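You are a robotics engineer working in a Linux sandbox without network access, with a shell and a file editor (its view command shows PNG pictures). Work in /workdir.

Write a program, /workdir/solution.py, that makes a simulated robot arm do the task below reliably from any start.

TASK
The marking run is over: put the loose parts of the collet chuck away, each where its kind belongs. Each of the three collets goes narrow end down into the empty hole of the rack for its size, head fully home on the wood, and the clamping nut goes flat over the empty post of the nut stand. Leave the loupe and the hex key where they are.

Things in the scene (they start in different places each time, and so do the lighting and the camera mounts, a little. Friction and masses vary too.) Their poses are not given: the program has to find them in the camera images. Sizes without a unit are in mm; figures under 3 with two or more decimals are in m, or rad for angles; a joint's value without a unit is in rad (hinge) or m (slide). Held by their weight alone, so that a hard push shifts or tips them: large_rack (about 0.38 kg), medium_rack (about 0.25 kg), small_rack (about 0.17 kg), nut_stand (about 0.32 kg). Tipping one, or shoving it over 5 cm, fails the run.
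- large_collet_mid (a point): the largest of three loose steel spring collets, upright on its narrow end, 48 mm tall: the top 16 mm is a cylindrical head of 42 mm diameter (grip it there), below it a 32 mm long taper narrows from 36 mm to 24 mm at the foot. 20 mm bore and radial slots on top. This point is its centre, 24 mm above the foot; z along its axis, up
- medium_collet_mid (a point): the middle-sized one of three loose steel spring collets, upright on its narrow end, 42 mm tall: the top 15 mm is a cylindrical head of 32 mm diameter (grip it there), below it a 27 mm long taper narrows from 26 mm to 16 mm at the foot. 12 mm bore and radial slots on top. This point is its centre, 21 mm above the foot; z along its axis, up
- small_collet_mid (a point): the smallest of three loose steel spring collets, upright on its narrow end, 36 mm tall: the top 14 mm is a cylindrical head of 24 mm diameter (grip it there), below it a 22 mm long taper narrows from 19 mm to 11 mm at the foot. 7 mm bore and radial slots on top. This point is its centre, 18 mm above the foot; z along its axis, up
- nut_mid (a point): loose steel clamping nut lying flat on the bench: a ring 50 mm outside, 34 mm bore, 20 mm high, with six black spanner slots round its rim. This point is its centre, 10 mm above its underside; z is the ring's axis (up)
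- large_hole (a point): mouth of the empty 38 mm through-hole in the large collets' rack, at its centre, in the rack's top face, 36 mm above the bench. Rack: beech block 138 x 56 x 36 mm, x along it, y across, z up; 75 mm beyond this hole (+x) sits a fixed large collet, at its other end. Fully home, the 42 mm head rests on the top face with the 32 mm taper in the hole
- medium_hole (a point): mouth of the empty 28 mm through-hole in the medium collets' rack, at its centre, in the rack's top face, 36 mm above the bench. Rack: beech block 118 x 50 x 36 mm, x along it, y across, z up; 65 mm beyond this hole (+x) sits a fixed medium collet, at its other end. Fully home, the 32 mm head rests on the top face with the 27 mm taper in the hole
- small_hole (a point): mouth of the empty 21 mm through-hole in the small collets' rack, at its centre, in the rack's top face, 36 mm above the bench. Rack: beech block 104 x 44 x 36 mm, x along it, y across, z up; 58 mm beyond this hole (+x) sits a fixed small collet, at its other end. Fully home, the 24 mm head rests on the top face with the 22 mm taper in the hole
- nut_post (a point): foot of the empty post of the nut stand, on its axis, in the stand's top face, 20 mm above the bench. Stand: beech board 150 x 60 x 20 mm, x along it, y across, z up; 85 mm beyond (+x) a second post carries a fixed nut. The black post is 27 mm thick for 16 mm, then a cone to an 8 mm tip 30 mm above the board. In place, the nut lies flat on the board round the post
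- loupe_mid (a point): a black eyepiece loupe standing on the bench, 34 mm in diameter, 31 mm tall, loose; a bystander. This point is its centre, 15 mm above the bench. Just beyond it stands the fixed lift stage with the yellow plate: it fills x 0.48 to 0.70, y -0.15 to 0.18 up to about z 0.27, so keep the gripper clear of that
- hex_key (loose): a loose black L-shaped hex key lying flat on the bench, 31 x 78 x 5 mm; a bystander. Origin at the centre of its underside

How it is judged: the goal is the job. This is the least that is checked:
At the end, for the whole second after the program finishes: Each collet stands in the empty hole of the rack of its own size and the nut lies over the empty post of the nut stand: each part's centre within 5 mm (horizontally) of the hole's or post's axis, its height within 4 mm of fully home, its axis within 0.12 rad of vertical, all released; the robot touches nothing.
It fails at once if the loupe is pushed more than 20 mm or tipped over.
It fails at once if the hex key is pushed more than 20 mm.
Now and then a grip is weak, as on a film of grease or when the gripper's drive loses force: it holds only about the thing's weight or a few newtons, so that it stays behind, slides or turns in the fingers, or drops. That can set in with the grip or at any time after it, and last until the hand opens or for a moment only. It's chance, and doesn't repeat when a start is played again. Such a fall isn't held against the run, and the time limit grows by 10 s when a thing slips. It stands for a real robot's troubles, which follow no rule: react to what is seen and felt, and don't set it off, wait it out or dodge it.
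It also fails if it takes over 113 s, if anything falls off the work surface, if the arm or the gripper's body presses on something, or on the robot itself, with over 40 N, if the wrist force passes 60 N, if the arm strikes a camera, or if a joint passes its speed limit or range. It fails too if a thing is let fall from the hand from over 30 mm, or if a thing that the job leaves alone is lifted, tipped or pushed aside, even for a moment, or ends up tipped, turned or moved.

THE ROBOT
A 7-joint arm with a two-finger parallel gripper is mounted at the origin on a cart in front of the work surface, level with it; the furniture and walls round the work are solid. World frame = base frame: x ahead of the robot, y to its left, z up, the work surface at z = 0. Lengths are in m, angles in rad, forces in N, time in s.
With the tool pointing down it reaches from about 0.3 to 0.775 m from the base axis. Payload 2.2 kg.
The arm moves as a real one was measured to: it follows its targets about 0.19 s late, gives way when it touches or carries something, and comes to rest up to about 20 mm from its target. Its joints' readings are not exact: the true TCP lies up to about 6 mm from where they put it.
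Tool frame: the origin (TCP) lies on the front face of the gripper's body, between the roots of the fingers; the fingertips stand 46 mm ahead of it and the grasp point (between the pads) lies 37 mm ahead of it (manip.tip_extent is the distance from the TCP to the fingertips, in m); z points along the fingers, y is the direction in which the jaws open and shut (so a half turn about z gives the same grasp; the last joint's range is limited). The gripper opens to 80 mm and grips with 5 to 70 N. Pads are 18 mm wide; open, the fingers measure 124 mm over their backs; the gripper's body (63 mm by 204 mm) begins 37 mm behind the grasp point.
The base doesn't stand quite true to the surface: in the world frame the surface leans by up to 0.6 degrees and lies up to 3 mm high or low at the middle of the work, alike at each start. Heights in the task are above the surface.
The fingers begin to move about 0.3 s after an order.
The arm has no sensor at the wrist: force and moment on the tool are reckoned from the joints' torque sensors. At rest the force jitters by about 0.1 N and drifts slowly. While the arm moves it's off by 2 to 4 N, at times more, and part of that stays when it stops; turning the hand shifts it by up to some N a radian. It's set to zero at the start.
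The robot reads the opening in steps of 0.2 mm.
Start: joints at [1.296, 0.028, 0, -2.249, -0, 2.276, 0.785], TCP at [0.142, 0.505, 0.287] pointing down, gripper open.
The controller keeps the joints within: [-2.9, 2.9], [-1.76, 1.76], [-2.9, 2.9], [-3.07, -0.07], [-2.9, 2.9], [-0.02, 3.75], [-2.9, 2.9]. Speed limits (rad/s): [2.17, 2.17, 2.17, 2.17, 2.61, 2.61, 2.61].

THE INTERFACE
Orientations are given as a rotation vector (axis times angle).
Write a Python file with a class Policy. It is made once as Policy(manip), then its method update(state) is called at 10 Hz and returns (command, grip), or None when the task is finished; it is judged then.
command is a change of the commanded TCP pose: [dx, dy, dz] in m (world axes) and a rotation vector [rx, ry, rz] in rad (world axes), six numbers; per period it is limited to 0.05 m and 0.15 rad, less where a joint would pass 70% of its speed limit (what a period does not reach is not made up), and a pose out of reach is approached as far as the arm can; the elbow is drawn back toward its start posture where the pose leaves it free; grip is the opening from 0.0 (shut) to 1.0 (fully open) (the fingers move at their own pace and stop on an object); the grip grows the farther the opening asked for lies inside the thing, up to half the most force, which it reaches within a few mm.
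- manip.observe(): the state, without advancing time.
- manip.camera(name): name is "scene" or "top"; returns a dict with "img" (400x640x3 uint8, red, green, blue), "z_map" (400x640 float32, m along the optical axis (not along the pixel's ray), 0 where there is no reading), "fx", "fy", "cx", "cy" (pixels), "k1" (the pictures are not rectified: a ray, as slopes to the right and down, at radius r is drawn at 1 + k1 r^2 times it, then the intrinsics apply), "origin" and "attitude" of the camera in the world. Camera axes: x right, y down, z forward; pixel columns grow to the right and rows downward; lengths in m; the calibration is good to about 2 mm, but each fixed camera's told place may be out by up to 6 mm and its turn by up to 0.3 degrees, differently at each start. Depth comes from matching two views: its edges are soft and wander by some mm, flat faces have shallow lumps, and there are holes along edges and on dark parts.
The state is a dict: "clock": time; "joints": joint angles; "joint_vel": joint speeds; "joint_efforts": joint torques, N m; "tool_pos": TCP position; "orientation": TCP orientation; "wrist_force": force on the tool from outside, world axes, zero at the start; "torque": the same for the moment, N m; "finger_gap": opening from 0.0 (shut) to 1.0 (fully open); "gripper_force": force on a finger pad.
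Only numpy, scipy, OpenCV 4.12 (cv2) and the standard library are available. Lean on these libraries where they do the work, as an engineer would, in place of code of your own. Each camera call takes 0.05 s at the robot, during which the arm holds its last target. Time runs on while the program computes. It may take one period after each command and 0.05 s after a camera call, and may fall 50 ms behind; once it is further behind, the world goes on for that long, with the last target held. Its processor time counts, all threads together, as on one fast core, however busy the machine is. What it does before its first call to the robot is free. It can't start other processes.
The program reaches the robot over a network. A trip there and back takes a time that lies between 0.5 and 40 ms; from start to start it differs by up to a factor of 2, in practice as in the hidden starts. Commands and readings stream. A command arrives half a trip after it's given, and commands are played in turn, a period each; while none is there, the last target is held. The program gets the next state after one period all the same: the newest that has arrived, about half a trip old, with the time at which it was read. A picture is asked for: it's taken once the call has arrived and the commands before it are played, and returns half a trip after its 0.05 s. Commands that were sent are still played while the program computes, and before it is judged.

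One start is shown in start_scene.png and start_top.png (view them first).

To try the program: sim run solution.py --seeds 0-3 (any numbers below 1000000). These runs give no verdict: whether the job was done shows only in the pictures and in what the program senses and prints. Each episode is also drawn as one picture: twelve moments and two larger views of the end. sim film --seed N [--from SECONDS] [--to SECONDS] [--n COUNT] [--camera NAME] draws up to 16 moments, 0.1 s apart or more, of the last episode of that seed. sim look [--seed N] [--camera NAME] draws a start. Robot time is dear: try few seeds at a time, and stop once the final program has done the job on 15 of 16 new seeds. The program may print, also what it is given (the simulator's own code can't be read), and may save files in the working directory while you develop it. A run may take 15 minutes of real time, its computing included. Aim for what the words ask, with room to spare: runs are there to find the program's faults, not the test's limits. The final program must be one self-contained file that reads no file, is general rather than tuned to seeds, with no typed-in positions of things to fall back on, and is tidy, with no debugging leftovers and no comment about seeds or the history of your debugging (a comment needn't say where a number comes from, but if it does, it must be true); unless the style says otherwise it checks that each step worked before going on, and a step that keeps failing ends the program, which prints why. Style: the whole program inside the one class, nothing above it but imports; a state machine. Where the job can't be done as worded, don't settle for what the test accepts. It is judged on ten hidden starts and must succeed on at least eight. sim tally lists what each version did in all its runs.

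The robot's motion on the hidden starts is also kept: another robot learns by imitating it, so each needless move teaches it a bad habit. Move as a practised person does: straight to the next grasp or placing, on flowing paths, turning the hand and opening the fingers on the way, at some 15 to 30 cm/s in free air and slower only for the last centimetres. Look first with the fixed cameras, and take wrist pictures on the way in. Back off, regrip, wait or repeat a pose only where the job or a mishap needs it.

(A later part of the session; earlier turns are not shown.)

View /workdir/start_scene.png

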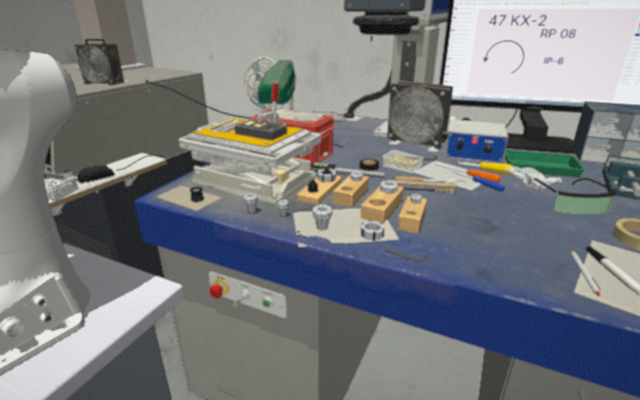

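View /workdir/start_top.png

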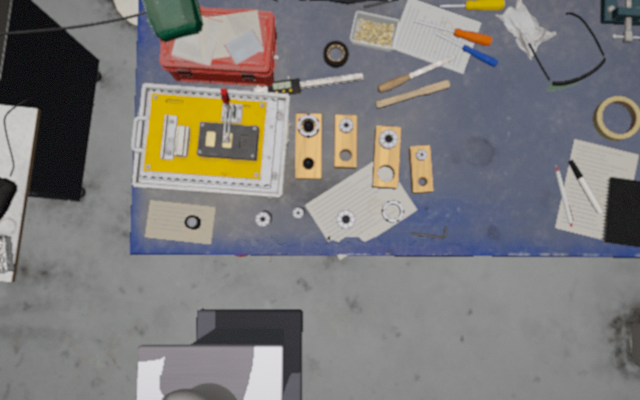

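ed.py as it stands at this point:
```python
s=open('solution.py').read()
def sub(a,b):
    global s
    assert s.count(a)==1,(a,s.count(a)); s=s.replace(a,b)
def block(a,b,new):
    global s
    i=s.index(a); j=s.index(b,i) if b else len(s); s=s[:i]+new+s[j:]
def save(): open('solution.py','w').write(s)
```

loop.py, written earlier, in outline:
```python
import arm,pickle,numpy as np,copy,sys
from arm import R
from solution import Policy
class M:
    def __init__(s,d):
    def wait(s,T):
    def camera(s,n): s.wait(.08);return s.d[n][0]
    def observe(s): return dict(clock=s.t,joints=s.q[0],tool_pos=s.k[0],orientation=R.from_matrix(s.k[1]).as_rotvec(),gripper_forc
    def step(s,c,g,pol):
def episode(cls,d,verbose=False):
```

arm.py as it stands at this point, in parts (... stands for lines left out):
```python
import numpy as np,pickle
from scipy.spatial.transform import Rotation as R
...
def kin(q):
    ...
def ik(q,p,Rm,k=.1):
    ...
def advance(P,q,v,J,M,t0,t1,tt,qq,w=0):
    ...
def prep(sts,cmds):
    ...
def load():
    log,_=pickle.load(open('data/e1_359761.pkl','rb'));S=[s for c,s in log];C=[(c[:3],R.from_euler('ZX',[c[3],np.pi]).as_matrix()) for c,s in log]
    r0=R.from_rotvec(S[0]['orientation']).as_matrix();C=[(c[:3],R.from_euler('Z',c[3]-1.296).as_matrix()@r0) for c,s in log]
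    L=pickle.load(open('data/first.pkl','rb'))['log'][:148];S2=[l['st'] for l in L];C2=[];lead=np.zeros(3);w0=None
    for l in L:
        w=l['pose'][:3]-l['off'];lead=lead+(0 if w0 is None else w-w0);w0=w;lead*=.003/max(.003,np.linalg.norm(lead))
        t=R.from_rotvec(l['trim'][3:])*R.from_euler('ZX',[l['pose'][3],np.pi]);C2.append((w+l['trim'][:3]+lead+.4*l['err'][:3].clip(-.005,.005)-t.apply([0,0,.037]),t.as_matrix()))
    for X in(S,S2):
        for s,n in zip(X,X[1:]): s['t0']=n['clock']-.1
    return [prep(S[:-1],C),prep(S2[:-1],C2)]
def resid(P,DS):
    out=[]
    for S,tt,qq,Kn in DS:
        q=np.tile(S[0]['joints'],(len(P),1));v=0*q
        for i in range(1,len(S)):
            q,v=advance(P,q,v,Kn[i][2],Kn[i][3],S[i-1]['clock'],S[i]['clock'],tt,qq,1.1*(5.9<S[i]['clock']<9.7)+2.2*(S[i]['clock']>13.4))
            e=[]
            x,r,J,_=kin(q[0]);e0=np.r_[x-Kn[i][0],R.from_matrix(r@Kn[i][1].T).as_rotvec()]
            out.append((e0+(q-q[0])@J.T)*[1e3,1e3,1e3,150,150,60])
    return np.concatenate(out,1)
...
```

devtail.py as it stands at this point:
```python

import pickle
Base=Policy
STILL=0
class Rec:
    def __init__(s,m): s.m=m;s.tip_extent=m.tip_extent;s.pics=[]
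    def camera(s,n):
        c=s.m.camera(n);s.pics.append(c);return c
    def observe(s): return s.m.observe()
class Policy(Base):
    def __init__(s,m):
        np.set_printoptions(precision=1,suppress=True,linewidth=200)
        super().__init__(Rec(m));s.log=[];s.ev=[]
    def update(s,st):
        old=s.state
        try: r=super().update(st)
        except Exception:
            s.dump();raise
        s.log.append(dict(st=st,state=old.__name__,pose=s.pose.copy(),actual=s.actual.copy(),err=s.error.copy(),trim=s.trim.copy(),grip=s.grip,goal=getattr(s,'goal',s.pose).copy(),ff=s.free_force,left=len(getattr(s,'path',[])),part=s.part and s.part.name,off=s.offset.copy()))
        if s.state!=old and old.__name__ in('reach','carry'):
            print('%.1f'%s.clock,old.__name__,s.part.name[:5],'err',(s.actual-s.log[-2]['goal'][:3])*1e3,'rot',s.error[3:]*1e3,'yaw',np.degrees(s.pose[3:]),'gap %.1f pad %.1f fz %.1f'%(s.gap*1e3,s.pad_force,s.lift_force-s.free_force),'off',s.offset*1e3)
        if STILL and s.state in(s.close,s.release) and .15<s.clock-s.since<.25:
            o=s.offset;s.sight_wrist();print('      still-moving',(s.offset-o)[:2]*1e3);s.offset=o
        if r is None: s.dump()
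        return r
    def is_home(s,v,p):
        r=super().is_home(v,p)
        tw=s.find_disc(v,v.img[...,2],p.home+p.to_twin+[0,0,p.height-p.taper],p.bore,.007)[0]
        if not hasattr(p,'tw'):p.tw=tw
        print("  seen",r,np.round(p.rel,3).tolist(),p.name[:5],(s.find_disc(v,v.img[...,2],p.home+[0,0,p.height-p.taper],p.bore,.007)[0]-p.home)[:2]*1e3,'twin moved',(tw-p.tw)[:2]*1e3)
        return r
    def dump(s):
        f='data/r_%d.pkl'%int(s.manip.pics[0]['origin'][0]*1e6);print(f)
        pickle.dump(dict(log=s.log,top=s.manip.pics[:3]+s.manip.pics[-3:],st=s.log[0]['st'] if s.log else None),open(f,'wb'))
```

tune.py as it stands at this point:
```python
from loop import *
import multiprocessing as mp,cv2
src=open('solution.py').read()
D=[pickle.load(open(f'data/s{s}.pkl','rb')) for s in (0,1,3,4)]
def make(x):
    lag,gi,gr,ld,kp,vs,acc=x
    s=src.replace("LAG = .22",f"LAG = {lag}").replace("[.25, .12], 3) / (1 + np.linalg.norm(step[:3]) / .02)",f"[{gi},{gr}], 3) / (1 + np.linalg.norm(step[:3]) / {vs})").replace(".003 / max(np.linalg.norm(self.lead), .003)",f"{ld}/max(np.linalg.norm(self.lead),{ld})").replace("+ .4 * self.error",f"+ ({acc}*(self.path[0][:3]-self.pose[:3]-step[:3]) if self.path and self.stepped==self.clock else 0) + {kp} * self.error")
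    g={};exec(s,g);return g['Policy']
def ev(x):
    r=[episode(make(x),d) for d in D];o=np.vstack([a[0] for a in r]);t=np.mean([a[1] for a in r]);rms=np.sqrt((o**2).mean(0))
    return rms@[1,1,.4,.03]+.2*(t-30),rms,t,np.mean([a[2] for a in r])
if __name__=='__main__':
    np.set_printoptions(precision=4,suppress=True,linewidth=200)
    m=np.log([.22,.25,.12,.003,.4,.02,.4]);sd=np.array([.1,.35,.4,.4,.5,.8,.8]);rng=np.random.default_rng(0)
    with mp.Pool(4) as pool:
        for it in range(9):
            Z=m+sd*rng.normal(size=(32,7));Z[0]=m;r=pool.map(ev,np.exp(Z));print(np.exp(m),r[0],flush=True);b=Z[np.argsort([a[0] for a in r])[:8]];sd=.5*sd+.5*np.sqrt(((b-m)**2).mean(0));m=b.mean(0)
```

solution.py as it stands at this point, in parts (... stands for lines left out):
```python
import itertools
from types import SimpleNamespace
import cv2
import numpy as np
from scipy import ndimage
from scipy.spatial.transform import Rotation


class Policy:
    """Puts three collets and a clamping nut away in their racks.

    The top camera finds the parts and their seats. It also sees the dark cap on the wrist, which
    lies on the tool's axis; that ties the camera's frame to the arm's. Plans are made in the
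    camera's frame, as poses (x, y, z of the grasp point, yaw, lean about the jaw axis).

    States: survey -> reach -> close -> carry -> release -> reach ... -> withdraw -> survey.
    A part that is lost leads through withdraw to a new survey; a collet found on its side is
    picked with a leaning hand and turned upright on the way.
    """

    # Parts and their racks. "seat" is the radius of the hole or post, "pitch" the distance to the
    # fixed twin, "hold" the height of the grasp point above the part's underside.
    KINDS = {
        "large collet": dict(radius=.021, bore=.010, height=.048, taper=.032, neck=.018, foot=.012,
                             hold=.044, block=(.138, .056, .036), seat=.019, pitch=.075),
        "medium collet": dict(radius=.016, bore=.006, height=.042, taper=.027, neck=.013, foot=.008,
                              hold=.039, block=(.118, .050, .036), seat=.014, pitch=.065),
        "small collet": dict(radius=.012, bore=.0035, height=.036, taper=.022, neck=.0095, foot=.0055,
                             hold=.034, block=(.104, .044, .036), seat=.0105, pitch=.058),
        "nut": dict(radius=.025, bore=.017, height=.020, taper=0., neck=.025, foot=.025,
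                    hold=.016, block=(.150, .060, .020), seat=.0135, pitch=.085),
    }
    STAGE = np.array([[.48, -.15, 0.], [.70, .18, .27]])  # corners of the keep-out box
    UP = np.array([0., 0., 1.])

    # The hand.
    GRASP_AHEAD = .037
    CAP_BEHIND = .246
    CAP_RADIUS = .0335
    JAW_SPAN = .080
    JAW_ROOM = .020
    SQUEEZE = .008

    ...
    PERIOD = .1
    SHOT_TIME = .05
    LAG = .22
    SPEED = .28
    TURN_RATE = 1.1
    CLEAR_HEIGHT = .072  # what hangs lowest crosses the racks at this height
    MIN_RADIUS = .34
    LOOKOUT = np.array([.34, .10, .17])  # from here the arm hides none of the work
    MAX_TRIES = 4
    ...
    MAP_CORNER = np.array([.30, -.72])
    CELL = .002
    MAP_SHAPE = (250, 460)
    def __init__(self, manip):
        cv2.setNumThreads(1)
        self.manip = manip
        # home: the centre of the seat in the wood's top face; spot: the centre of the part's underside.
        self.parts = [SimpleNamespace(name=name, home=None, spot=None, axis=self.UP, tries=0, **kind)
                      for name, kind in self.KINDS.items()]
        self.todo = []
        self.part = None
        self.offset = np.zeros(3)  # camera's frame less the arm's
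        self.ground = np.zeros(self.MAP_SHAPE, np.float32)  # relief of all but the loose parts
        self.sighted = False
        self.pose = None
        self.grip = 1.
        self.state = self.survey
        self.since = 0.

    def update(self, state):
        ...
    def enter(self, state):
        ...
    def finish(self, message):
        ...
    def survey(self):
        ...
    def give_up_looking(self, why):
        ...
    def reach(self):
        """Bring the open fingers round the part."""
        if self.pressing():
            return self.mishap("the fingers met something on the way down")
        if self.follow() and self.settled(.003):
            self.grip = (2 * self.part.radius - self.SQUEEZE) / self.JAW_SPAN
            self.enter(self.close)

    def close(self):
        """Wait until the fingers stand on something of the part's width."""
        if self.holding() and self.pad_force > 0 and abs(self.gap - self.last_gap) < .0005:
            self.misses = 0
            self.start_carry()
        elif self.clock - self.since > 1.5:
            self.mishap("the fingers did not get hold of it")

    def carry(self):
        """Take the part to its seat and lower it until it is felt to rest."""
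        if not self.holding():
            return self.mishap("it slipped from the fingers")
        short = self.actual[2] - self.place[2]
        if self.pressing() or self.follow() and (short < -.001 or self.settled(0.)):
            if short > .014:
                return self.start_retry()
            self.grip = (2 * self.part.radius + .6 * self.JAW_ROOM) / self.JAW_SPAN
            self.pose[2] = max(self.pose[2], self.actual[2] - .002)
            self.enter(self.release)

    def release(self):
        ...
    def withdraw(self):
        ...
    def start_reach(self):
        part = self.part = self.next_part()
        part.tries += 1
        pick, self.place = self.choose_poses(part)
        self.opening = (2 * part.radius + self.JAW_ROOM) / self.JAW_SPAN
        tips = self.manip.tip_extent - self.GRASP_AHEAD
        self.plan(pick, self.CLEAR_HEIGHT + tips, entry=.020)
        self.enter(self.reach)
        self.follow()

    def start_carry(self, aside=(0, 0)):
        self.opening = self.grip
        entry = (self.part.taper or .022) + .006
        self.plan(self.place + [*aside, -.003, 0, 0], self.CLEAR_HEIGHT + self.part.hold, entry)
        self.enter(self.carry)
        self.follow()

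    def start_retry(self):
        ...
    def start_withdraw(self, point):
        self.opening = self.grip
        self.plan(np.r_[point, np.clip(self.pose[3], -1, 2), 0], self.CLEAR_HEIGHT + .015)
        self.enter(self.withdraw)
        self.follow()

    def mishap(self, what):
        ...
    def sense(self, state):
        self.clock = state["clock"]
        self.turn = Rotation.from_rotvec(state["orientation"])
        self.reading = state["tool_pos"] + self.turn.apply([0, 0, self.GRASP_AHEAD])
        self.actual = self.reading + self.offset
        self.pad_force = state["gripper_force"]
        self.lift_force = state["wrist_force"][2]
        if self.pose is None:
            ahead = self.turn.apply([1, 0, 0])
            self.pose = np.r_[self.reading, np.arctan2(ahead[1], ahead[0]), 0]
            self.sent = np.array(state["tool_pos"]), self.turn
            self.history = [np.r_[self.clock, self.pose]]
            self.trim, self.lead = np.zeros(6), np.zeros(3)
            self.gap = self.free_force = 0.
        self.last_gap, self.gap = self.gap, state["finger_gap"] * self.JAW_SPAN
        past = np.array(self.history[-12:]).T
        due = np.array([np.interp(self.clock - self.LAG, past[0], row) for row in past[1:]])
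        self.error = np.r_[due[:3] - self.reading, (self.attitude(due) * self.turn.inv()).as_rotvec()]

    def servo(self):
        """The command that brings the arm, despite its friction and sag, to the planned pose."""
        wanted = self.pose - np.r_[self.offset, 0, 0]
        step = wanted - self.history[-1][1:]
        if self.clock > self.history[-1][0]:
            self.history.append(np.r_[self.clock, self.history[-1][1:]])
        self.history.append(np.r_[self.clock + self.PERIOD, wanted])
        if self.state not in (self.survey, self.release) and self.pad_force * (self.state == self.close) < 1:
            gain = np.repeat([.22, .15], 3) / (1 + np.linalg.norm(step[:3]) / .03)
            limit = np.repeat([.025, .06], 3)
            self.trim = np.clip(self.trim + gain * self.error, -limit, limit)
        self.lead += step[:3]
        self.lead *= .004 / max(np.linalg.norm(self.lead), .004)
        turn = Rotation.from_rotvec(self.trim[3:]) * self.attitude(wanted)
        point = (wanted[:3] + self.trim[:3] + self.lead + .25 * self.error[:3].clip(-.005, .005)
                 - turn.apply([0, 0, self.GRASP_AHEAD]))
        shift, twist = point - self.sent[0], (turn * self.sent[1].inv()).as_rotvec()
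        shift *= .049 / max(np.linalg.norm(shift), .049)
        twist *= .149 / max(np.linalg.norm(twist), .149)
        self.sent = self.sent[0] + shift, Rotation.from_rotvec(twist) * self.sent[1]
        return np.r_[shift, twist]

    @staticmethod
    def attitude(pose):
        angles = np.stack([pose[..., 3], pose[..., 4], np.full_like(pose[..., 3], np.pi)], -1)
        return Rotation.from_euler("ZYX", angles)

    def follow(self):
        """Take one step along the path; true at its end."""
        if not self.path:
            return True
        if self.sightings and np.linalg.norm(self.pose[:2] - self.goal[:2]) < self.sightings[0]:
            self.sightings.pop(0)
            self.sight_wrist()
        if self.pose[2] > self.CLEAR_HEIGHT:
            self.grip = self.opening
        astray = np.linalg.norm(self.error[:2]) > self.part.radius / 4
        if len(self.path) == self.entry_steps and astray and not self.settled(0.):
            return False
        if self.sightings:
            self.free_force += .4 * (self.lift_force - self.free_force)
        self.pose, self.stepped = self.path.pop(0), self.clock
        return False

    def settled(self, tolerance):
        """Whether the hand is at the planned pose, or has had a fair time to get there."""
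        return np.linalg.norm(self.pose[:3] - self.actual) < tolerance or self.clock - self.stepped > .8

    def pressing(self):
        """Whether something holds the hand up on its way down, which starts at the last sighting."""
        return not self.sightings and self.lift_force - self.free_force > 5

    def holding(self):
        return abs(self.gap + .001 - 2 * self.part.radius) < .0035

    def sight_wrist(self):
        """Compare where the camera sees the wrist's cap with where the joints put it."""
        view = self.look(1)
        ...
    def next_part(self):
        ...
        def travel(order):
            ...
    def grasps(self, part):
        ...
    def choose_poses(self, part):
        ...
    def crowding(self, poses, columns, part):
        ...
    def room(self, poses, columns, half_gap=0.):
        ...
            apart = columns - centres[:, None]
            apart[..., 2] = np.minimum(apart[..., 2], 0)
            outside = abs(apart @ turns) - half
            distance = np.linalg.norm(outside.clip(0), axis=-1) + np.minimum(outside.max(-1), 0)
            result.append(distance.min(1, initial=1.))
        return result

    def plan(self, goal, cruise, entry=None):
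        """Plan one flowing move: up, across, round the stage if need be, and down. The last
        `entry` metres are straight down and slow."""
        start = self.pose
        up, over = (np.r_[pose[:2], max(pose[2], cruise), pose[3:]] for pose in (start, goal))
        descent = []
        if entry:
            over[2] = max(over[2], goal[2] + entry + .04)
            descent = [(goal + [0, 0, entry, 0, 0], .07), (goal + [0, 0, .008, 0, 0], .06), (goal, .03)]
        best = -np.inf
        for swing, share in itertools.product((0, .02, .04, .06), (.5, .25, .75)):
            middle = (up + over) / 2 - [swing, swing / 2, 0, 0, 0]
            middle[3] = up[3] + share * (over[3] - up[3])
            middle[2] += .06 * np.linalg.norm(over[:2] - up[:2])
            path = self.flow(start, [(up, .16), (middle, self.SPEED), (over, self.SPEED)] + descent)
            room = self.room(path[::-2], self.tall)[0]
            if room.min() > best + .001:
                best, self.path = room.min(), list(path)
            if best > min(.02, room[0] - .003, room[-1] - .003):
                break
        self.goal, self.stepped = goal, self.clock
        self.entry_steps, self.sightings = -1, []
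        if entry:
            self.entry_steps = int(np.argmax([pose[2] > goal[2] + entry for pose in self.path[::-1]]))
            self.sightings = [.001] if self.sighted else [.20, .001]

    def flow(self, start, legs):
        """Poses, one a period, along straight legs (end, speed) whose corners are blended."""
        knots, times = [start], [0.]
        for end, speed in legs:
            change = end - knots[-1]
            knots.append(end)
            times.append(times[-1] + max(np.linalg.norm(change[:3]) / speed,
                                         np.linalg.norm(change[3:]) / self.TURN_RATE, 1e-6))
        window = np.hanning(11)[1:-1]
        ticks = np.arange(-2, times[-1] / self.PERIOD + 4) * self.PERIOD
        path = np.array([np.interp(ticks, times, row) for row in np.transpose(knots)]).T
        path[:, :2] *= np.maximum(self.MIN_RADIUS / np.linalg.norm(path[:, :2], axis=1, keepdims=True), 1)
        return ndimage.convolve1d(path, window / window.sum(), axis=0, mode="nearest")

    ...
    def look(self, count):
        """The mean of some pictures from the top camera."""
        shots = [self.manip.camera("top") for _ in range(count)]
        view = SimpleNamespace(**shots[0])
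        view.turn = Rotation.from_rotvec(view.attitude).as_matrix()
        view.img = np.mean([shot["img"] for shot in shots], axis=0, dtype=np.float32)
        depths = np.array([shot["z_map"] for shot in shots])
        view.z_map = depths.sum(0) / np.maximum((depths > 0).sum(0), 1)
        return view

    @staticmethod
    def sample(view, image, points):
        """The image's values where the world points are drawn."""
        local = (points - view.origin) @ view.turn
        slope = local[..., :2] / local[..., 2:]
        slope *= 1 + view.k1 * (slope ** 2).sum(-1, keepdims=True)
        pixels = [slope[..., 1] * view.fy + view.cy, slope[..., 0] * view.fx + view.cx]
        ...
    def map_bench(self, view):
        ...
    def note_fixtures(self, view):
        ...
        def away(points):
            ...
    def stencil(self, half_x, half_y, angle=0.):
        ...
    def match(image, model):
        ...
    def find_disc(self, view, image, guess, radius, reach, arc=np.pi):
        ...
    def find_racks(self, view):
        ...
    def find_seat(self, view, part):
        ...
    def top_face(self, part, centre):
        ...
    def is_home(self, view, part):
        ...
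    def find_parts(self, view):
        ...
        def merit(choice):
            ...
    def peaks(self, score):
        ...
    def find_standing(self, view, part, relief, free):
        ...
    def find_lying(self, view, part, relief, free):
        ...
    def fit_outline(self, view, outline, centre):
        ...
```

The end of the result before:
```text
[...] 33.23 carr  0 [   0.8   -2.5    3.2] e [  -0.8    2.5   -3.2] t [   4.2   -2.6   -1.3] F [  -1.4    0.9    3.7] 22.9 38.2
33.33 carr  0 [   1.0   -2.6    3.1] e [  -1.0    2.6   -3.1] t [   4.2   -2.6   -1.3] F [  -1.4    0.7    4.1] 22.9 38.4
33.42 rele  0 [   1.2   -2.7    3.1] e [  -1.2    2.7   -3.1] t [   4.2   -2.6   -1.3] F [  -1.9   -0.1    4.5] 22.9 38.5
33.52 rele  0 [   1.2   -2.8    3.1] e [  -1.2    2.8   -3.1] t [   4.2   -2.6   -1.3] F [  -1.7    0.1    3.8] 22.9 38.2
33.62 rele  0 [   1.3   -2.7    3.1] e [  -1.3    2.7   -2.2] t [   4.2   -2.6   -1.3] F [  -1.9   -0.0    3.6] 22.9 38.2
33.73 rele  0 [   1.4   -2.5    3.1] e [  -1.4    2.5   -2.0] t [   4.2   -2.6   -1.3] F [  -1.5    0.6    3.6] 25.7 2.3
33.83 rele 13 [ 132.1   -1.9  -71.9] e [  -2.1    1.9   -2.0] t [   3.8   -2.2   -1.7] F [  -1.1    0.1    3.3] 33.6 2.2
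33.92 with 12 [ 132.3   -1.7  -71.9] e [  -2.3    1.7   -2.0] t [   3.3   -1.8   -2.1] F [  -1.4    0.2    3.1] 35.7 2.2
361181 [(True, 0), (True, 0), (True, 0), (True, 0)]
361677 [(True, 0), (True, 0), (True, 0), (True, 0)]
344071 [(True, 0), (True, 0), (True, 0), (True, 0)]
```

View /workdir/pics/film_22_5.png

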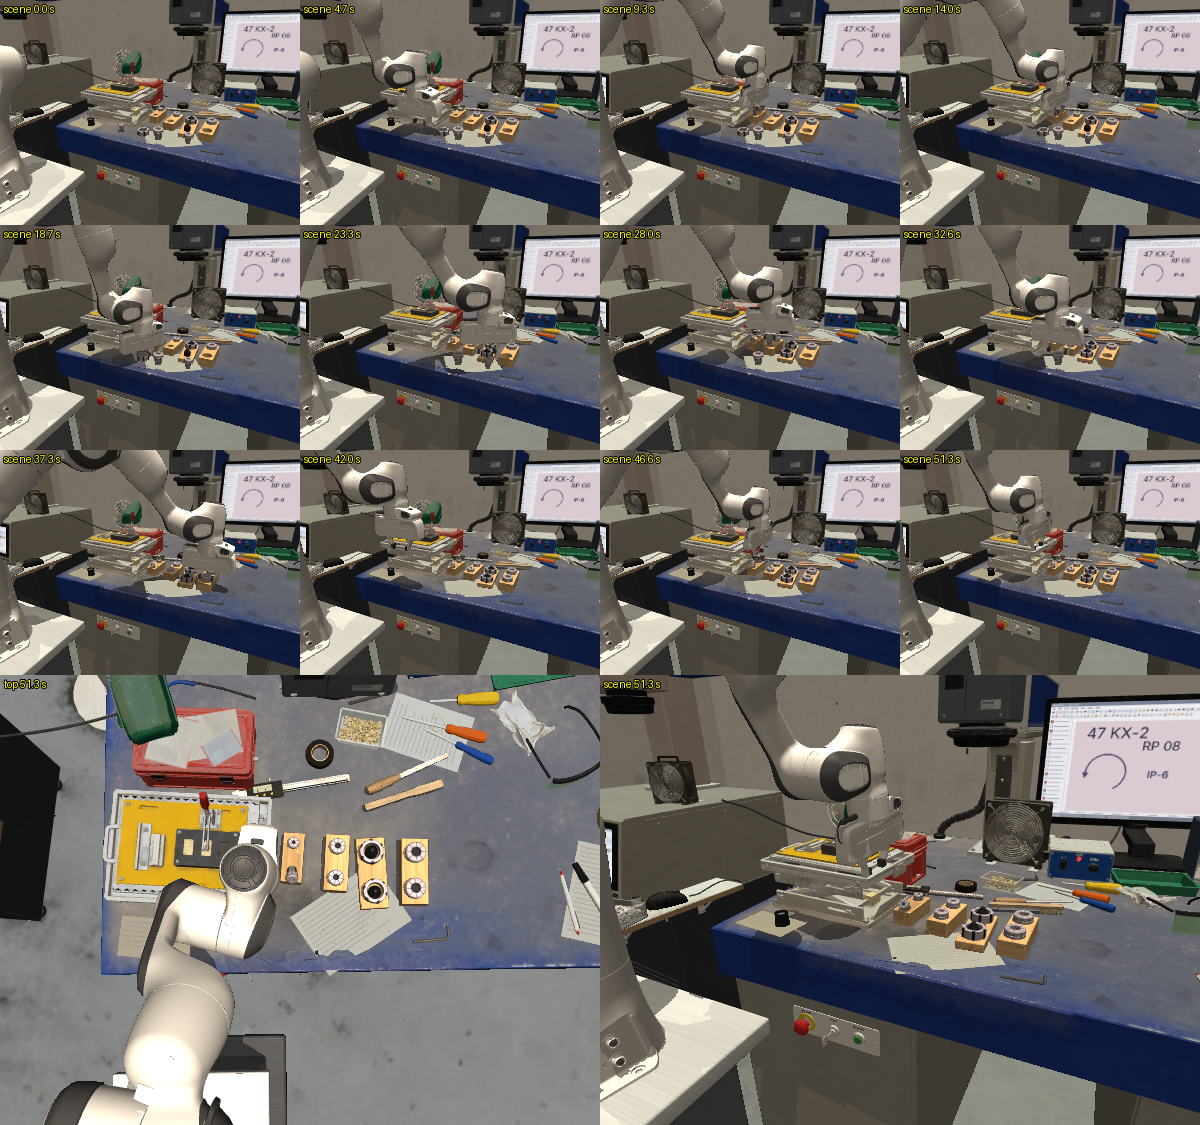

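```bash
cd /workdir; cp data/r_344071.pkl data/second.pkl; cp data/r_361677.pkl data/third.pkl; python3 - <<'E'
s=open('arm.py').read()
i=s.index("    L=pickle.load(open('data/first");j=s.index("def resid")
s=s[:i]+'''    for s in S: s['w']=0;s['use']=1
    sets=[(S,C)]
    for f in('second','third'):
        L=pickle.load(open(f'data/{f}.pkl','rb'))['log'][:-2];S2=[l['st'] for l in L];C2=[];lead=np.zeros(3);w0=None
        for k,l in enumerate(L):
            w=l['pose'][:3]-l['off'];lead=lead+(0 if w0 is None else w-w0);w0=w;lead*=.004/max(.004,np.linalg.norm(lead))
            t=R.from_rotvec(l['trim'][3:])*R.from_euler('ZX',[l['pose'][3],np.pi]);C2.append((w+l['trim'][:3]+lead+.25*l['err'][:3].clip(-.005,.005)-t.apply([0,0,.037]),t.as_matrix()))
            l['st']['w']=dict(l=2.0,m=1.,s=.45,n=1.4)[l['part'][0]]*(l['state']=='carry' and L[k-3]['state']=='carry')
            l['st']['use']=not(l['state']=='release' or L[k-3]['state']=='release' or l['state']=='carry' and l['left']<2)
        sets.append((S2,C2))
    for X,_ in sets:
        for s,n in zip(X,X[1:]): s['t0']=n['clock']-.1
    return [prep(X[:-1],Y) for X,Y in sets]
'''+s[j:]
s=s.replace("1.1*(5.9<S[i]['clock']<9.7)+2.2*(S[i]['clock']>13.4))","S[i]['w'])\n            if not S[i]['use']: q=0*q+S[i]['joints'];v=0*v")
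open('arm.py','w').write(s)

from ed import *
sub("    UP = np","    BENCH = .003  # height of the bench in the base frame, as felt by touching the racks\n    UP = np")
sub("self.offset = np.zeros(3)  # camera's frame less the arm's","self.offset = -self.BENCH * self.UP  # from the arm's readings to the planning frame")
sub("Plans are made in the\n    camera's frame, as poses (x, y, z of the grasp point, yaw, lean about the jaw axis).","Plans are made in the\n    camera's frame, as poses: the grasp point's x, y and height above the bench, the hand's yaw,\n    and its lean about the jaw axis.")
sub("self.pose = np.r_[self.reading, np.arctan2(ahead[1], ahead[0]), 0]","self.pose = np.r_[self.actual, np.arctan2(ahead[1], ahead[0]), 0]")
sub("[np.r_[self.clock, self.pose]]","[np.r_[self.clock, self.reading, self.pose[3:]]]")
sub("        view.turn = Rot","        view.origin = view.origin - self.BENCH * self.UP\n        view.turn = Rot")
sub("np.zeros(6), np.zeros(3)","np.zeros(6), np.zeros(7)")
sub('''        self.pad_force = state''','''        self.joints = state["joints"]
        self.pad_force = state''')
sub("    # The hand.\n",'''    # The arm: per joint, its modified Denavit-Hartenberg a, d and alpha (in quarter turns), and how
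    # far friction keeps it behind its target.
    LINKS = ((0, .333, 0), (0, 0, -1), (0, .316, 1), (.0825, 0, 1), (-.0825, .384, -1), (0, 0, 1), (.088, 0, 1))
    STICTION = np.array([.004, .007, .003, .009, .014, .016, .016])

    # The hand.
''')
block("        self.lead += step[:3]","        shift, twist",'''        jacobian = self.jacobian()
        spin = (self.attitude(wanted) * self.attitude(wanted - step).inv()).as_rotvec()
        self.lead += np.linalg.pinv(jacobian) @ np.r_[step[:3], spin] * 1.0
        self.lead = self.lead.clip(-self.STICTION, self.STICTION)
        extra = self.trim + jacobian @ self.lead
        turn = Rotation.from_rotvec(extra[3:]) * self.attitude(wanted)
        point = wanted[:3] + extra[:3] + .25 * self.error[:3].clip(-.005, .005) - turn.apply([0, 0, self.GRASP_AHEAD])
''')
sub("    @staticmethod\n    def attitude",'''    def jacobian(self):
        """How the grasp point shifts and the hand turns with each joint."""
        turn, origin, columns = Rotation.identity(), np.zeros(3), []
        for (a, d, alpha), angle in zip(self.LINKS, self.joints):
            origin = origin + turn.apply([a, 0, 0])
            turn = turn * Rotation.from_euler("XZ", [alpha * np.pi / 2, angle])
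            axis = turn.apply(self.UP)
            origin = origin + d * axis
            columns.append(np.r_[np.cross(axis, self.reading - origin), axis])
        return np.transpose(columns)

    @staticmethod
    def attitude''')
block("    def follow","    def holding",'''    def follow(self):
        """Take one step along the path; true at its end."""
        if self.left <= 0:
            return True
        if self.sightings and np.linalg.norm(self.pose[:2] - self.goal[:2]) < self.sightings[0]:
            self.sightings.pop(0)
            self.sight_wrist()
        if self.actual[2] > self.CLEAR_HEIGHT:
            self.grip = self.opening
        if self.left > self.entry_steps + 4:
            self.free_force += .4 * (self.lift_force - self.free_force)
        pace = 1
        if self.left >= self.entry_steps and np.linalg.norm(self.error[:2]) > self.part.aim and self.delay < 15:
            pace = min((self.left - self.entry_steps) / 3, 1)  # ease off until the hand is lined up
        self.delay += 1 - pace
        self.left = max(self.left - pace, 0)
        self.pose = np.array([np.interp(self.left, range(len(row)), row[::-1]) for row in self.path.T])
        self.stepped = self.clock
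        return False

    def pressing(self):
        """Whether something has held the hand up for two periods."""
        return min(self.lift_force, self.last_force) - self.free_force > 3.5

''')
sub('''        self.lift_force = state["wrist_force"][2]\n''','')
sub("self.gap = self.free_force = 0.","self.gap = self.lift_force = self.free_force = 0.")
sub("        past = np.array",'''        self.last_force, self.lift_force = self.lift_force, state["wrist_force"][2]\n        past = np.array''')
sub("self.follow() and self.settled(.003)","self.follow() and (np.linalg.norm(self.goal[:3] - self.actual) < .003 or self.clock - self.stepped > .8)")
sub("(short < -.001 or self.settled(0.))","(short < .001 or self.clock - self.stepped > .35)")
sub("[*aside, -.003, 0, 0]","[*aside, -.001, 0, 0]")
sub("(self.part.taper or .022) + .006","(self.part.taper or .022) + .008")
sub("            self.misses = 0\n",'''            # The jaws centre the part along their own axis only; the rest of the error is carried along.
            error = self.attitude(self.goal).inv().apply(self.actual - self.goal[:3]) * [1, 0, 1]
            self.place[:3] += self.attitude(self.place).apply(error)
            self.misses = 0
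''')
for a,b in(("pitch=.075",".0025"),("pitch=.065",".002"),("pitch=.058",".0015"),("pitch=.085",".003")): sub(a+")",a+", aim="+b+")")
sub('''above the part's underside.''','''above the part's underside, "aim" the\n    # sideways error allowed when the last descent starts.''')
block("        best = -np.inf","    def flow",'''        best = -np.inf
        for route in self.routes(up, over):
            legs = [(up, .14)] + [(pose, self.SPEED) for pose in route + [over]] + descent
            path = self.flow(start, legs)
            room = np.minimum(*self.room(path, self.tall, self.JAW_SPAN / 2))
            if room.min() > best:
                best, self.path = room.min(), path
            if best > min(.02, room[0] - .003, room[-1] - .003):
                break
        if best < .003:
            return self.finish("Stopped: no way past the lift stage leaves the hand enough room.")
        self.goal, self.left, self.delay = goal, len(self.path), 0
        self.entry_steps, self.sightings = np.inf, []
        if entry:
            self.entry_steps = np.argmax(self.path[::-1, 2] > goal[2] + entry) - .5
            self.sightings = [.003] if self.sighted else [.20, .003]
        self.enter(state)
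        self.follow()

    def routes(self, start, end):
        """Lists of waypoints between two poses: a low arch, then ever wider bends round the stage."""
        span = np.linalg.norm(end[:2] - start[:2])
        yield [(start + end) / 2 + [0, 0, .04 * span, 0, 0]]
        corners = [self.STAGE[0, :2] - gaps for gaps in itertools.product((.02, .05, .08, .11, .15), (.05, .08, .11, .15))]
        legs = np.array([[np.linalg.norm(corner - pose[:2]) for pose in (start, end)] for corner in corners])
        for i in legs.sum(1).argsort():
            share = legs[i, 0] / legs[i].sum()
            for turned in (share, share / 2, (1 + share) / 2):
                yield [np.r_[corners[i], start[2:] + [share, turned, share] * (end - start)[2:]]]

''')
sub("def plan(self, goal, cruise, entry=None):","def move(self, state, goal, cruise, entry=None):")
sub('''"""Plan one flowing move: up, across, round the stage if need be, and down. The last
        `entry` metres are straight down and slow."""''','''"""Enter a state with one flowing move: up, across at the height `cruise`, round the stage if
        need be, and down. The last `entry` metres are straight down and slow."""''')
sub('''self.plan(pick, self.CLEAR_HEIGHT + tips, entry=.020)
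        self.enter(self.reach)
        self.follow()''','self.move(self.reach, pick, self.CLEAR_HEIGHT + tips, entry=.020)')
sub('''entry)
        self.enter(self.carry)
        self.follow()''','entry)');sub("self.plan(self.place","self.move(self.carry, self.place")
sub('''.015)
        self.enter(self.withdraw)
        self.follow()''','.015)');sub("self.plan(np.r_[point","self.move(self.withdraw, np.r_[point")
save()
E
OMP_NUM_THREADS=1 python3 arm.py | (sed -n '2p;26,$p')
sed -i "s/len(getattr(s,'path',\[\]))/getattr(s,'left',0)/" devtail.py
sed -i 's/len(p.path)/p.left/g; s/e\[2\]<(25 if/e[2]<(1e3*(p.part.taper or .018)+3 if/' loop.py;  OMP_NUM_THREADS=1 python3 loop.py
python3 - <<'E'
import arm,numpy as np
np.set_printoptions(precision=1,suppress=True)
P=np.load('P.npy');J=arm.kin(np.array([-.55,.65,0,-1.9,0,2.55,0]))[2]
K=np.diag(P[:7])+P[14]*J[:3].T@J[:3]+P[15]*J[3:].T@J[3:];print(np.linalg.inv(K)*P[18:25]*1e3)
E
```

```text
0 [ 8.865 11.751  7.312  1.11   1.264  1.409]
24 [0.888 1.049 1.321 0.435 0.382 0.321]
[14.675 13.75  17.57   5.472 17.196 16.03  15.961  2.387  2.689  2.349  1.514  1.358  2.089  2.239 90.179  4.531  9.58   0.733  0.29   0.446  0.263  0.255
  0.403  0.416  0.497  0.09   0.338  0.076  0.139  0.176 -0.129  0.029  0.098  0.147 -0.051]
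36.1 4.0 [1.  6.1 2.4 4.6 3.8 5.5 3.  6. ] [0.6 5.9 2.4 1.6 1.4 2.5 2.7 6. ] [-0.4 -1.5  1.4  0.2 -0.5 -0.3  0.6  1.3] [4.3 4.2 5.2 1.7 3.5 4.5 5.5 6.4]
38.3 4.2 [1.  6.7 3.4 5.7 4.5 5.1 3.2 3.1] [0.7 6.7 2.8 5.7 1.2 5.1 2.9 0.9] [-0.6 -0.7  0.5 -0.7 -0.5 -0.8 -0.2  0.4] [4.4 5.6 6.3 4.8 3.5 6.  5.5 3. ]
39.3 4.2 [1.3 5.  3.7 5.9 3.  5.6 2.6 5.5] [1.2 5.  2.9 5.9 2.7 5.4 2.4 4.6] [-0.8 -1.2 -0.9  1.   1.  -1.4  1.2 -0.7] [4.6 3.7 5.9 6.6 5.2 6.7 6.3 5.9]
35.9 4.1 [1.3 5.6 3.1 2.6 3.3 6.7 3.2 4.9] [1.1 4.8 1.3 0.8 2.7 6.7 2.8 3.1] [-0.1 -0.8 -0.4  0.6  0.2 -1.1  0.6 -0.5] [5.5 3.6 4.  3.3 5.  8.7 5.3 3.3]
37.0 4.3 [1.4 4.8 3.1 5.3 3.2 5.5 1.9 5.5] [1.3 4.8 2.8 1.6 2.8 5.5 1.9 5.4] [-0.5 -1.2  0.5  0.4  0.4  0.4  2.1 -1.7] [5.9 3.8 4.9 1.4 5.7 5.3 3.7 7. ]
37.6 4.1 [1.  6.1 4.3 5.4 3.2 1.3 3.8 8. ] [0.6 6.1 2.  5.4 2.8 1.3 2.9 6.5] [ 0.3 -0.4 -0.1 -1.   0.8  0.2 -0.4 -0.8] [4.2 4.2 4.6 7.3 5.6 5.6 4.9 7.2]
[[10.6 -0.  -6.4 -0.   1.4 -0.   1.6]
 [ 0.  15.8 -0.   7.8  0.   0.5  0. ]
 [-7.1  0.   8.7  0.  -1.1  0.   0.5]
 [-0.  13.7  0.  14.8 -0.  -7.5 -0. ]
 [ 1.   0.  -0.7 -0.  19.2 -0.  -4.2]
 [ 0.   0.6 -0.  -4.6  0.  22.1 -0. ]
 [ 0.9  0.   0.2 -0.  -3.4 -0.  25.4]]
```

```bash
cd /workdir; python3 - <<'E'
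from ed import *
sub('''    STICTION = np.array([.004, .007, .003, .009, .014, .016, .016])
''','''    FRICTION = np.array([.29, .45, .26, .26, .40, .42, .50])
    JOINT_STIFFNESS = np.diag([15, 14, 18, 5.5, 17, 16, 16])
    TOOL_STIFFNESS = np.diag([90, 90, 90, 4.5, 4.5, 4.5])
''')
block("        self.lead += np","        turn = Rotation.from_rotvec(extra",'''        self.lead = np.clip(self.lead + np.linalg.pinv(jacobian) @ np.r_[step[:3], spin] / .005, -1, 1)
        stiffness = self.JOINT_STIFFNESS + jacobian.T @ self.TOOL_STIFFNESS @ jacobian
        extra = self.trim + jacobian @ np.linalg.solve(stiffness, self.FRICTION * self.lead)
''')
save()
E
cat > tune.py <<'E'
from loop import *
import multiprocessing as mp,cv2,time
src=open('solution.py').read()
D=[pickle.load(open(f'data/s{s}.pkl','rb')) for s in (0,1,3,5)]
def make(lag=.22,gi=.22,gr=.15,kp=.25,vs=.03,acc=0,fa=1,fb=1,w=.005,leak=1,rep=()):
    s=src.replace("LAG = .22",f"LAG = {lag}").replace("[.22, .15], 3) / (1 + np.linalg.norm(step[:3]) / .03)",f"[{gi},{gr}], 3) / (1 + np.linalg.norm(step[:3]) / {vs})").replace("spin] / .005",f"spin]/{w}").replace("clip(self.lead +",f"clip({leak}*self.lead +").replace("self.FRICTION *",f"self.FRICTION*[{fb},{fa},{fb},{fa},{fb},{fa},1]*").replace("+ .25 * self.error",f"+ {acc}*self.accel() + {kp} * self.error")
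    s+='''
    def accel(s):
        f=lambda l:np.array([np.interp(l,range(len(r)),r[::-1]) for r in s.path.T[:3]])
        return f(s.left-1)+f(s.left+1)-2*f(s.left) if s.left>0 else 0
'''
    for a,b in rep: assert a in s;s=s.replace(a,b)
    g={};exec(s,g);return g['Policy']
def ev(x):
    r=[episode(make(**x),d) for d in D];o=np.vstack([a[0] for a in r]);t=np.mean([a[1] for a in r])
    return np.sqrt((o[::2]**2).mean(0)),np.sqrt((o[1::2]**2).mean(0)),np.r_[o[1::2,0].max(),t,np.mean([a[2] for a in r])]
if __name__=='__main__':
    np.set_printoptions(precision=2,suppress=True,linewidth=200)
    X=eval(sys.argv[1])
    with mp.Pool(4) as pool:
        for x,r in zip(X,pool.map(ev,X)): print(*r,x)
E
OMP_NUM_THREADS=1 python3 tune.py "[dict(lag=l,fa=fa,fb=fb) for l in(.2,.22,.24) for fa,fb in((1,1),(1,.5),(.7,.7),(.7,.3),(0,0))]+[dict(acc=a) for a in(.5,1)]+[dict(w=.015),dict(w=.002),dict(gi=.12),dict(vs=.008),dict(kp=.6)]"
```

```text
[3.5  2.31 1.73 3.77] [6.28 5.78 1.58 6.85] [ 8.47 39.4   3.4 ] {'lag': 0.2, 'fa': 1, 'fb': 1}
[3.61 2.4  1.7  3.35] [6.36 5.71 1.64 6.69] [ 8.54 40.    3.38] {'lag': 0.2, 'fa': 1, 'fb': 0.5}
[2.82 1.79 1.67 3.69] [5.89 5.43 1.61 6.12] [ 8.34 39.1   3.66] {'lag': 0.2, 'fa': 0.7, 'fb': 0.7}
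[2.98 1.71 1.65 3.41] [5.96 5.44 1.61 5.98] [ 8.46 39.43  3.65] {'lag': 0.2, 'fa': 0.7, 'fb': 0.3}
[2.69 1.23 1.27 4.06] [5.5  5.11 1.49 6.05] [ 8.27 39.63  4.97] {'lag': 0.2, 'fa': 0, 'fb': 0}
[2.7  1.84 1.09 3.16] [4.32 3.89 0.8  6.47] [ 6.96 35.55  2.71] {'lag': 0.22, 'fa': 1, 'fb': 1}
[2.55 1.82 1.1  2.79] [4.29 3.96 0.85 4.96] [ 6.79 35.63  2.64] {'lag': 0.22, 'fa': 1, 'fb': 0.5}
[1.75 1.15 0.94 2.75] [3.78 3.46 0.81 5.87] [ 6.73 35.18  2.97] {'lag': 0.22, 'fa': 0.7, 'fb': 0.7}
[1.6  1.1  0.97 3.06] [3.91 3.63 0.75 5.17] [ 7.59 35.15  2.95] {'lag': 0.22, 'fa': 0.7, 'fb': 0.3}
[0.94 0.51 0.65 3.82] [3.29 2.98 0.66 7.63] [ 7.57 35.35  4.46] {'lag': 0.22, 'fa': 0, 'fb': 0}
[2.43 1.74 0.54 3.06] [1.8  0.88 0.74 6.14] [ 3.08 33.38  2.43] {'lag': 0.24, 'fa': 1, 'fb': 1}
[2.36 1.72 0.54 2.5 ] [1.37 0.48 0.69 4.25] [ 2.06 32.88  2.29] {'lag': 0.24, 'fa': 1, 'fb': 0.5}
[1.51 1.14 0.45 2.66] [1.35 0.57 0.57 5.35] [ 2.04 33.33  2.61] {'lag': 0.24, 'fa': 0.7, 'fb': 0.7}
[1.42 1.13 0.49 3.06] [1.28 0.52 0.58 4.68] [ 2.09 33.03  2.53] {'lag': 0.24, 'fa': 0.7, 'fb': 0.3}
[1.01 0.57 0.52 3.9 ] [2.04 1.15 0.44 9.56] [ 3.86 34.35  3.99] {'lag': 0.24, 'fa': 0, 'fb': 0}
[2.44 1.9  1.27 2.6 ] [4.81 4.46 0.91 6.08] [ 7.62 36.6   2.71] {'acc': 0.5}
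[2.62 1.98 1.47 3.05] [5.1  4.78 0.99 5.93] [ 7.82 37.65  2.89] {'acc': 1}
[1.72 1.53 1.09 2.93] [5.1  4.74 0.9  5.91] [ 6.99 36.55  2.98] {'w': 0.015}
[1.21 0.65 0.69 2.8 ] [4.25 3.69 0.92 7.14] [ 6.78 34.75  2.48] {'w': 0.002}
[1.78 1.6  1.01 2.93] [1.61 0.77 0.58 5.08] [ 3.16 33.83  2.47] {'gi': 0.12}
[2.5  1.91 1.09 3.64] [1.83 1.29 0.43 5.28] [ 4.59 33.38  2.59] {'vs': 0.008}
[1.73 1.08 1.51 3.11] [3.63 2.87 1.4  6.38] [ 6.39 34.28  2.36] {'kp': 0.6}
```

```bash
cd /workdir; OMP_NUM_THREADS=1 python3 -c "
from tune import *
np.set_printoptions(precision=1,suppress=True)
print(episode(make(),D[0],True))" | sed -n '30,80p'
```

```text
3.4 11 [-10.3  14.7  63.5] [ 1.2  4.9 -2.  -2.4  6.5 21.8] [ 2.8 -0.1 -0.2]
3.5 10.166666666666666 [-2.4 -0.5 48.1] [ 0.5  4.4 -0.4 13.4 -1.5  5.4] [ 2.9  0.7 -0.3]
3.6 9.61111111111111 [-0.2 -1.1 42. ] [-0.3  2.1 -1.4 16.9 -5.2 -2.7] [ 2.8  1.2 -0.5]
3.7 8.61111111111111 [ 1.3  0.5 36.2] [-1.5 -0.   2.2 16.8 -6.  -6.6] [ 2.5  1.2 -0.1]
3.8 8.574074074074074 [ 1.9  2.1 30.8] [-2.  -1.9  3.1 14.9 -5.9 -9.1] [2.1 0.7 0.6]
3.9 8.549382716049383 [ 1.8  2.7 25.7] [ -1.8  -2.7   4.1  12.6  -5.5 -10.2] [1.7 0.1 1.5]
4.0 8.53292181069959 [ 1.2  2.3 21.6] [ -1.2  -2.3   2.3  10.8  -5.9 -10.4] [ 1.4 -0.4  2. ]
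4.1 7.532921810699589 [ 0.7  1.1 19.7] [-0.7 -1.1  2.8  9.3 -6.2 -9.4] [ 1.3 -0.6  2.5]
4.2 6.532921810699589 [ 0.6 -0.1 19.3] [-0.6  0.1  3.   7.1 -5.1 -6.5] [ 1.2 -0.6  3.1]
4.3 5.532921810699589 [ 0.8 -0.8 18.8] [-0.8  0.8  3.4  4.8 -3.3 -4.5] [ 1.  -0.4  3.7]
4.4 4.532921810699589 [ 0.9 -1.  17.1] [-0.9  1.   0.4  3.4 -0.7 -4.3] [ 0.9 -0.2  3.8]
4.5 3.532921810699589 [ 0.6 -0.9 14.1] [-0.6  0.9 -1.8  2.3  0.8 -3.6] [ 0.7 -0.   3.4]
4.6 2.532921810699589 [ 0.1 -0.5 10.4] [-0.1  0.5 -2.3  1.4  1.1 -2.9] [0.7 0.1 2.9]
4.7 1.5329218106995892 [-0.5 -0.1  6.4] [ 0.5  0.1 -1.6  1.   0.5 -2.6] [0.8 0.1 2.6]
4.8 0.5329218106995892 [-0.9  0.2  3. ] [ 0.9 -0.2 -0.4  0.8 -0.3 -2.7] [1.  0.  2.5]
4.9 0 [-0.8  0.3  0.5] [ 0.8 -0.3  0.7  0.6 -0.9 -2.8] [ 1.2 -0.   2.7]
5.0 0 [-0.5  0.1 -1. ] [ 0.5 -0.1  1.4  0.2 -1.  -2.4] [ 1.3 -0.   3. ]
5.8 36 [-143.8  109.3   -8. ] [-1.5  0.6  1.6 -4.5  3.5  0.9] [-0.1  0.7  5.3]
5.9 35 [-143.7  109.3   -7.9] [-1.6  0.6  1.5 -3.9  3.5 -1.4] [-0.4  0.9  5.6]
6.0 34 [-143.1  109.5   -6.6] [ -2.2   0.4   1.4  -1.    3.  -10.4] [-0.8  0.9  5.9]
6.1 33 [-142.6  109.6   -2.7] [ -2.7   0.3   0.3   1.9  -0.6 -13. ] [-1.2  1.   5.9]
6.2 32 [-142.6  109.4    3.7] [ -2.8   0.5  -1.    4.6  -3.6 -11.8] [-1.7  1.1  5.7]
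6.3 31 [-142.9  109.2   12.2] [ -2.4   0.7  -1.8   5.8  -5.1 -10.5] [-2.   1.2  5.5]
6.4 30 [-143.3  108.9   22.5] [ -2.    0.7  -1.8   5.9  -5.3 -11.4] [-2.4  1.3  5.2]
6.5 29 [-143.5  108.3   33.7] [ -1.8   0.   -1.5   5.2  -4.7 -18.1] [-2.6  1.3  5. ]
6.6 28 [-143.6  105.8   44.9] [ -1.7  -1.1  -1.4   3.6  -3.  -18. ] [-2.9  1.1  4.8]
6.7 27 [-144.3   99.1   54.5] [ -1.   -1.2  -1.6   0.4  -0.5 -16.6] [-3.   1.   4.5]
6.8 26 [-145.8   88.    61.7] [  0.6  -0.8  -1.9  -2.3   1.8 -12.2] [-2.9  0.9  4.3]
6.9 25 [-146.9   72.7   66.2] [ 1.8  0.  -1.9 -3.4  3.1 -4.9] [-2.7  0.9  4. ]
7.0 24 [-147.8   54.7   69.4] [ 3.1  0.9 -2.6 -3.2  4.4  5.4] [-2.2  1.   3.6]
7.1 23 [-147.7   35.9   71.5] [ 4.5  2.  -3.4 -2.1  4.3 17.2] [-1.5  1.3  3.1]
7.2 22 [-144.7   19.5   72.6] [ 5.4  2.4 -3.7 -1.3  3.5 25. ] [-0.8  1.6  2.6]
7.3 21 [-137.5    7.7   73.2] [ 5.5  1.8 -3.5 -1.4  3.1 27.8] [-0.   1.9  2.1]
7.4 20 [-125.8    0.6   73.4] [ 4.9  0.5 -3.  -2.7  3.3 28.1] [0.6 1.9 1.7]
7.5 19 [-110.    -2.2   73.5] [ 3.9 -1.1 -2.4 -5.5  4.3 27.4] [1.2 1.8 1.4]
7.6 18 [-91.1  -1.6  73.5] [  2.8  -2.9  -1.7 -10.    5.7  26.8] [1.6 1.4 1.1]
7.7 17 [-71.1   0.3  73.5] [  2.   -4.4  -1.  -12.6   5.8  23.2] [1.9 0.7 1. ]
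7.8 16 [-52.    1.6  73.1] [ 1.6 -4.7 -0.4 -8.4  2.6 13.5] [ 2.2 -0.1  0.9]
7.9 15 [-34.8   2.2  71.8] [ 1.2 -4.2  0.3 -3.4 -0.6  6.6] [ 2.4 -0.8  1. ]
8.0 14 [-20.6   2.1  69.3] [ 0.6 -3.3  1.  -0.9 -2.3  4.5] [ 2.5 -1.4  1.1]
8.2 13 [-9.7  1.2 65.3] [-0.5 -1.9  1.8  0.8 -1.1  3.9] [ 2.4 -1.8  1.5]
8.3 12 [ 0.1 -0.9 54.8] [-1.6  0.8  2.4  1.  -2.7  1.3] [ 2.1 -1.6  1.9]
8.4 11.5 [ 1.4 -1.6 50. ] [-1.7  1.6  0.7  0.1 -5.5 -1.5] [ 1.8 -1.3  2. ]
8.5 11.166666666666666 [ 1.8 -1.9 45.3] [-1.9  1.9  3.4 -0.2 -6.1 -5.4] [ 1.4 -0.9  2.7]
8.6 10.944444444444445 [ 1.8 -1.8 40.6] [-1.8  1.8  2.8 -0.  -5.4 -7.8] [ 1.  -0.5  3.3]
8.7 10.796296296296296 [ 1.8 -1.6 36.7] [-1.8  1.6  2.7  0.1 -4.7 -9.2] [ 0.6 -0.2  3.9]
8.8 10.69753086419753 [ 1.9 -1.4 34.2] [ -1.9   1.4   2.7   0.3  -3.9 -10. ] [0.2 0.1 4.5]
8.9 10.631687242798353 [ 2.1 -1.4 33.1] [ -2.1   1.4   2.2   0.7  -2.6 -10.6] [-0.2  0.4  4.9]
9.0 10.587791495198902 [ 2.4 -1.4 32.7] [ -2.4   1.4   1.5   1.1  -1.3 -11.1] [-0.7  0.7  5.3]
9.1 10.558527663465934 [ 2.6 -1.5 32.7] [ -2.6   1.5   0.9   1.5  -0.2 -11.4] [-1.3  1.   5.5]
9.2 10.539018442310622 [ 2.8 -1.5 32.6] [ -2.8   1.5   0.5   1.7   0.6 -11.7] [-1.9  1.4  5.6]
```

```bash
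cd /workdir; sed -i 's/aim=.0025)/aim=.0035)/; s/aim=.003)/aim=.004)/; s/aim=.002)/aim=.003)/; s/aim=.0015)/aim=.0025)/' solution.py; python3 - <<'E'
s=open('tune.py').read()
s=s.replace("r=[episode(make(**x),d) for d in D];","r=[]\n    for k,d in enumerate(D+D[::-1]):\n        P[0,27]=.076+(-.01,.01)[k%2];r.append(episode(make(**x),d))\n    ")
open('tune.py','w').write(s)
E
OMP_NUM_THREADS=1 python3 tune.py "[dict(lag=l,fa=fa,fb=fb,w=.002,gi=gi,vs=vs) for l in(.24,.255) for fa,fb in((.9,.5),(.7,.3)) for gi,vs in((.22,.03),(.22,.008),(.14,.03),(.14,.01))]+[dict(lag=.245,fa=.8,fb=.4,w=.002,gi=.18,vs=.012,**k) for k in({},dict(kp=.5),dict(kp=0),dict(acc=.4))]"
```

```text
[1.24 0.66 0.65 2.4 ] [1.46 0.46 0.78 3.98] [ 2.83 31.76  2.27] {'lag': 0.24, 'fa': 0.9, 'fb': 0.5, 'w': 0.002, 'gi': 0.22, 'vs': 0.03}
[1.89 0.68 0.81 3.22] [1.52 0.56 0.67 4.3 ] [ 3.38 31.11  2.23] {'lag': 0.24, 'fa': 0.9, 'fb': 0.5, 'w': 0.002, 'gi': 0.22, 'vs': 0.008}
[2.02 0.89 0.75 2.41] [1.5  0.48 0.48 3.85] [ 2.73 31.4   2.23] {'lag': 0.24, 'fa': 0.9, 'fb': 0.5, 'w': 0.002, 'gi': 0.14, 'vs': 0.03}
[2.34 0.88 0.86 3.36] [1.6  0.53 0.41 4.12] [ 3.22 30.74  2.22] {'lag': 0.24, 'fa': 0.9, 'fb': 0.5, 'w': 0.002, 'gi': 0.14, 'vs': 0.01}
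[1.66 0.65 0.67 2.63] [1.35 0.49 0.69 4.65] [ 2.69 32.16  2.53] {'lag': 0.24, 'fa': 0.7, 'fb': 0.3, 'w': 0.002, 'gi': 0.22, 'vs': 0.03}
[3.23 0.97 1.05 4.23] [1.54 0.55 0.67 4.9 ] [ 2.48 31.06  2.49] {'lag': 0.24, 'fa': 0.7, 'fb': 0.3, 'w': 0.002, 'gi': 0.22, 'vs': 0.008}
[3.27 1.3  1.08 3.2 ] [1.61 0.48 0.58 4.24] [ 2.65 31.36  2.5 ] {'lag': 0.24, 'fa': 0.7, 'fb': 0.3, 'w': 0.002, 'gi': 0.14, 'vs': 0.03}
[3.38 1.4  1.29 3.99] [1.72 0.52 0.53 4.47] [ 2.6  30.76  2.47] {'lag': 0.24, 'fa': 0.7, 'fb': 0.3, 'w': 0.002, 'gi': 0.14, 'vs': 0.01}
[1.63 0.72 1.14 2.44] [1.28 0.51 1.15 4.38] [ 2.66 31.79  2.37] {'lag': 0.255, 'fa': 0.9, 'fb': 0.5, 'w': 0.002, 'gi': 0.22, 'vs': 0.03}
[2.18 0.69 1.29 3.28] [1.68 0.56 1.06 4.68] [ 3.33 31.19  2.38] {'lag': 0.255, 'fa': 0.9, 'fb': 0.5, 'w': 0.002, 'gi': 0.22, 'vs': 0.008}
[2.33 0.95 1.21 2.54] [1.75 0.52 0.8  4.08] [ 2.86 31.46  2.38] {'lag': 0.255, 'fa': 0.9, 'fb': 0.5, 'w': 0.002, 'gi': 0.14, 'vs': 0.03}
[2.42 1.   1.31 3.22] [1.89 0.63 0.76 4.22] [ 3.09 30.86  2.42] {'lag': 0.255, 'fa': 0.9, 'fb': 0.5, 'w': 0.002, 'gi': 0.14, 'vs': 0.01}
[2.45 0.72 1.24 2.87] [1.43 0.53 1.08 5.08] [ 2.24 32.05  2.53] {'lag': 0.255, 'fa': 0.7, 'fb': 0.3, 'w': 0.002, 'gi': 0.22, 'vs': 0.03}
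[3.28 1.13 1.59 4.07] [1.71 0.53 1.08 5.26] [ 2.55 31.23  2.52] {'lag': 0.255, 'fa': 0.7, 'fb': 0.3, 'w': 0.002, 'gi': 0.22, 'vs': 0.008}
[3.39 1.38 1.5  3.06] [1.9  0.49 0.91 4.48] [ 2.74 31.53  2.52] {'lag': 0.255, 'fa': 0.7, 'fb': 0.3, 'w': 0.002, 'gi': 0.14, 'vs': 0.03}
[3.24 1.41 1.62 3.68] [2.02 0.63 0.89 4.69] [ 3.2  31.01  2.53] {'lag': 0.255, 'fa': 0.7, 'fb': 0.3, 'w': 0.002, 'gi': 0.14, 'vs': 0.01}
[2.74 0.91 1.09 3.51] [1.59 0.49 0.73 4.31] [ 2.52 31.09  2.34] {'lag': 0.245, 'fa': 0.8, 'fb': 0.4, 'w': 0.002, 'gi': 0.18, 'vs': 0.012}
[1.84 0.77 1.09 3.23] [1.7  0.52 0.75 4.3 ] [ 2.5  31.03  2.12] {'lag': 0.245, 'fa': 0.8, 'fb': 0.4, 'w': 0.002, 'gi': 0.18, 'vs': 0.012, 'kp': 0.5}
[3.79 1.57 1.02 3.11] [1.49 0.71 0.92 4.68] [ 2.96 31.5   2.64] {'lag': 0.245, 'fa': 0.8, 'fb': 0.4, 'w': 0.002, 'gi': 0.18, 'vs': 0.012, 'kp': 0}
[3.14 1.27 1.21 3.51] [1.4  0.5  0.7  4.58] [ 2.24 30.88  2.34] {'lag': 0.245, 'fa': 0.8, 'fb': 0.4, 'w': 0.002, 'gi': 0.18, 'vs': 0.012, 'acc': 0.4}
```

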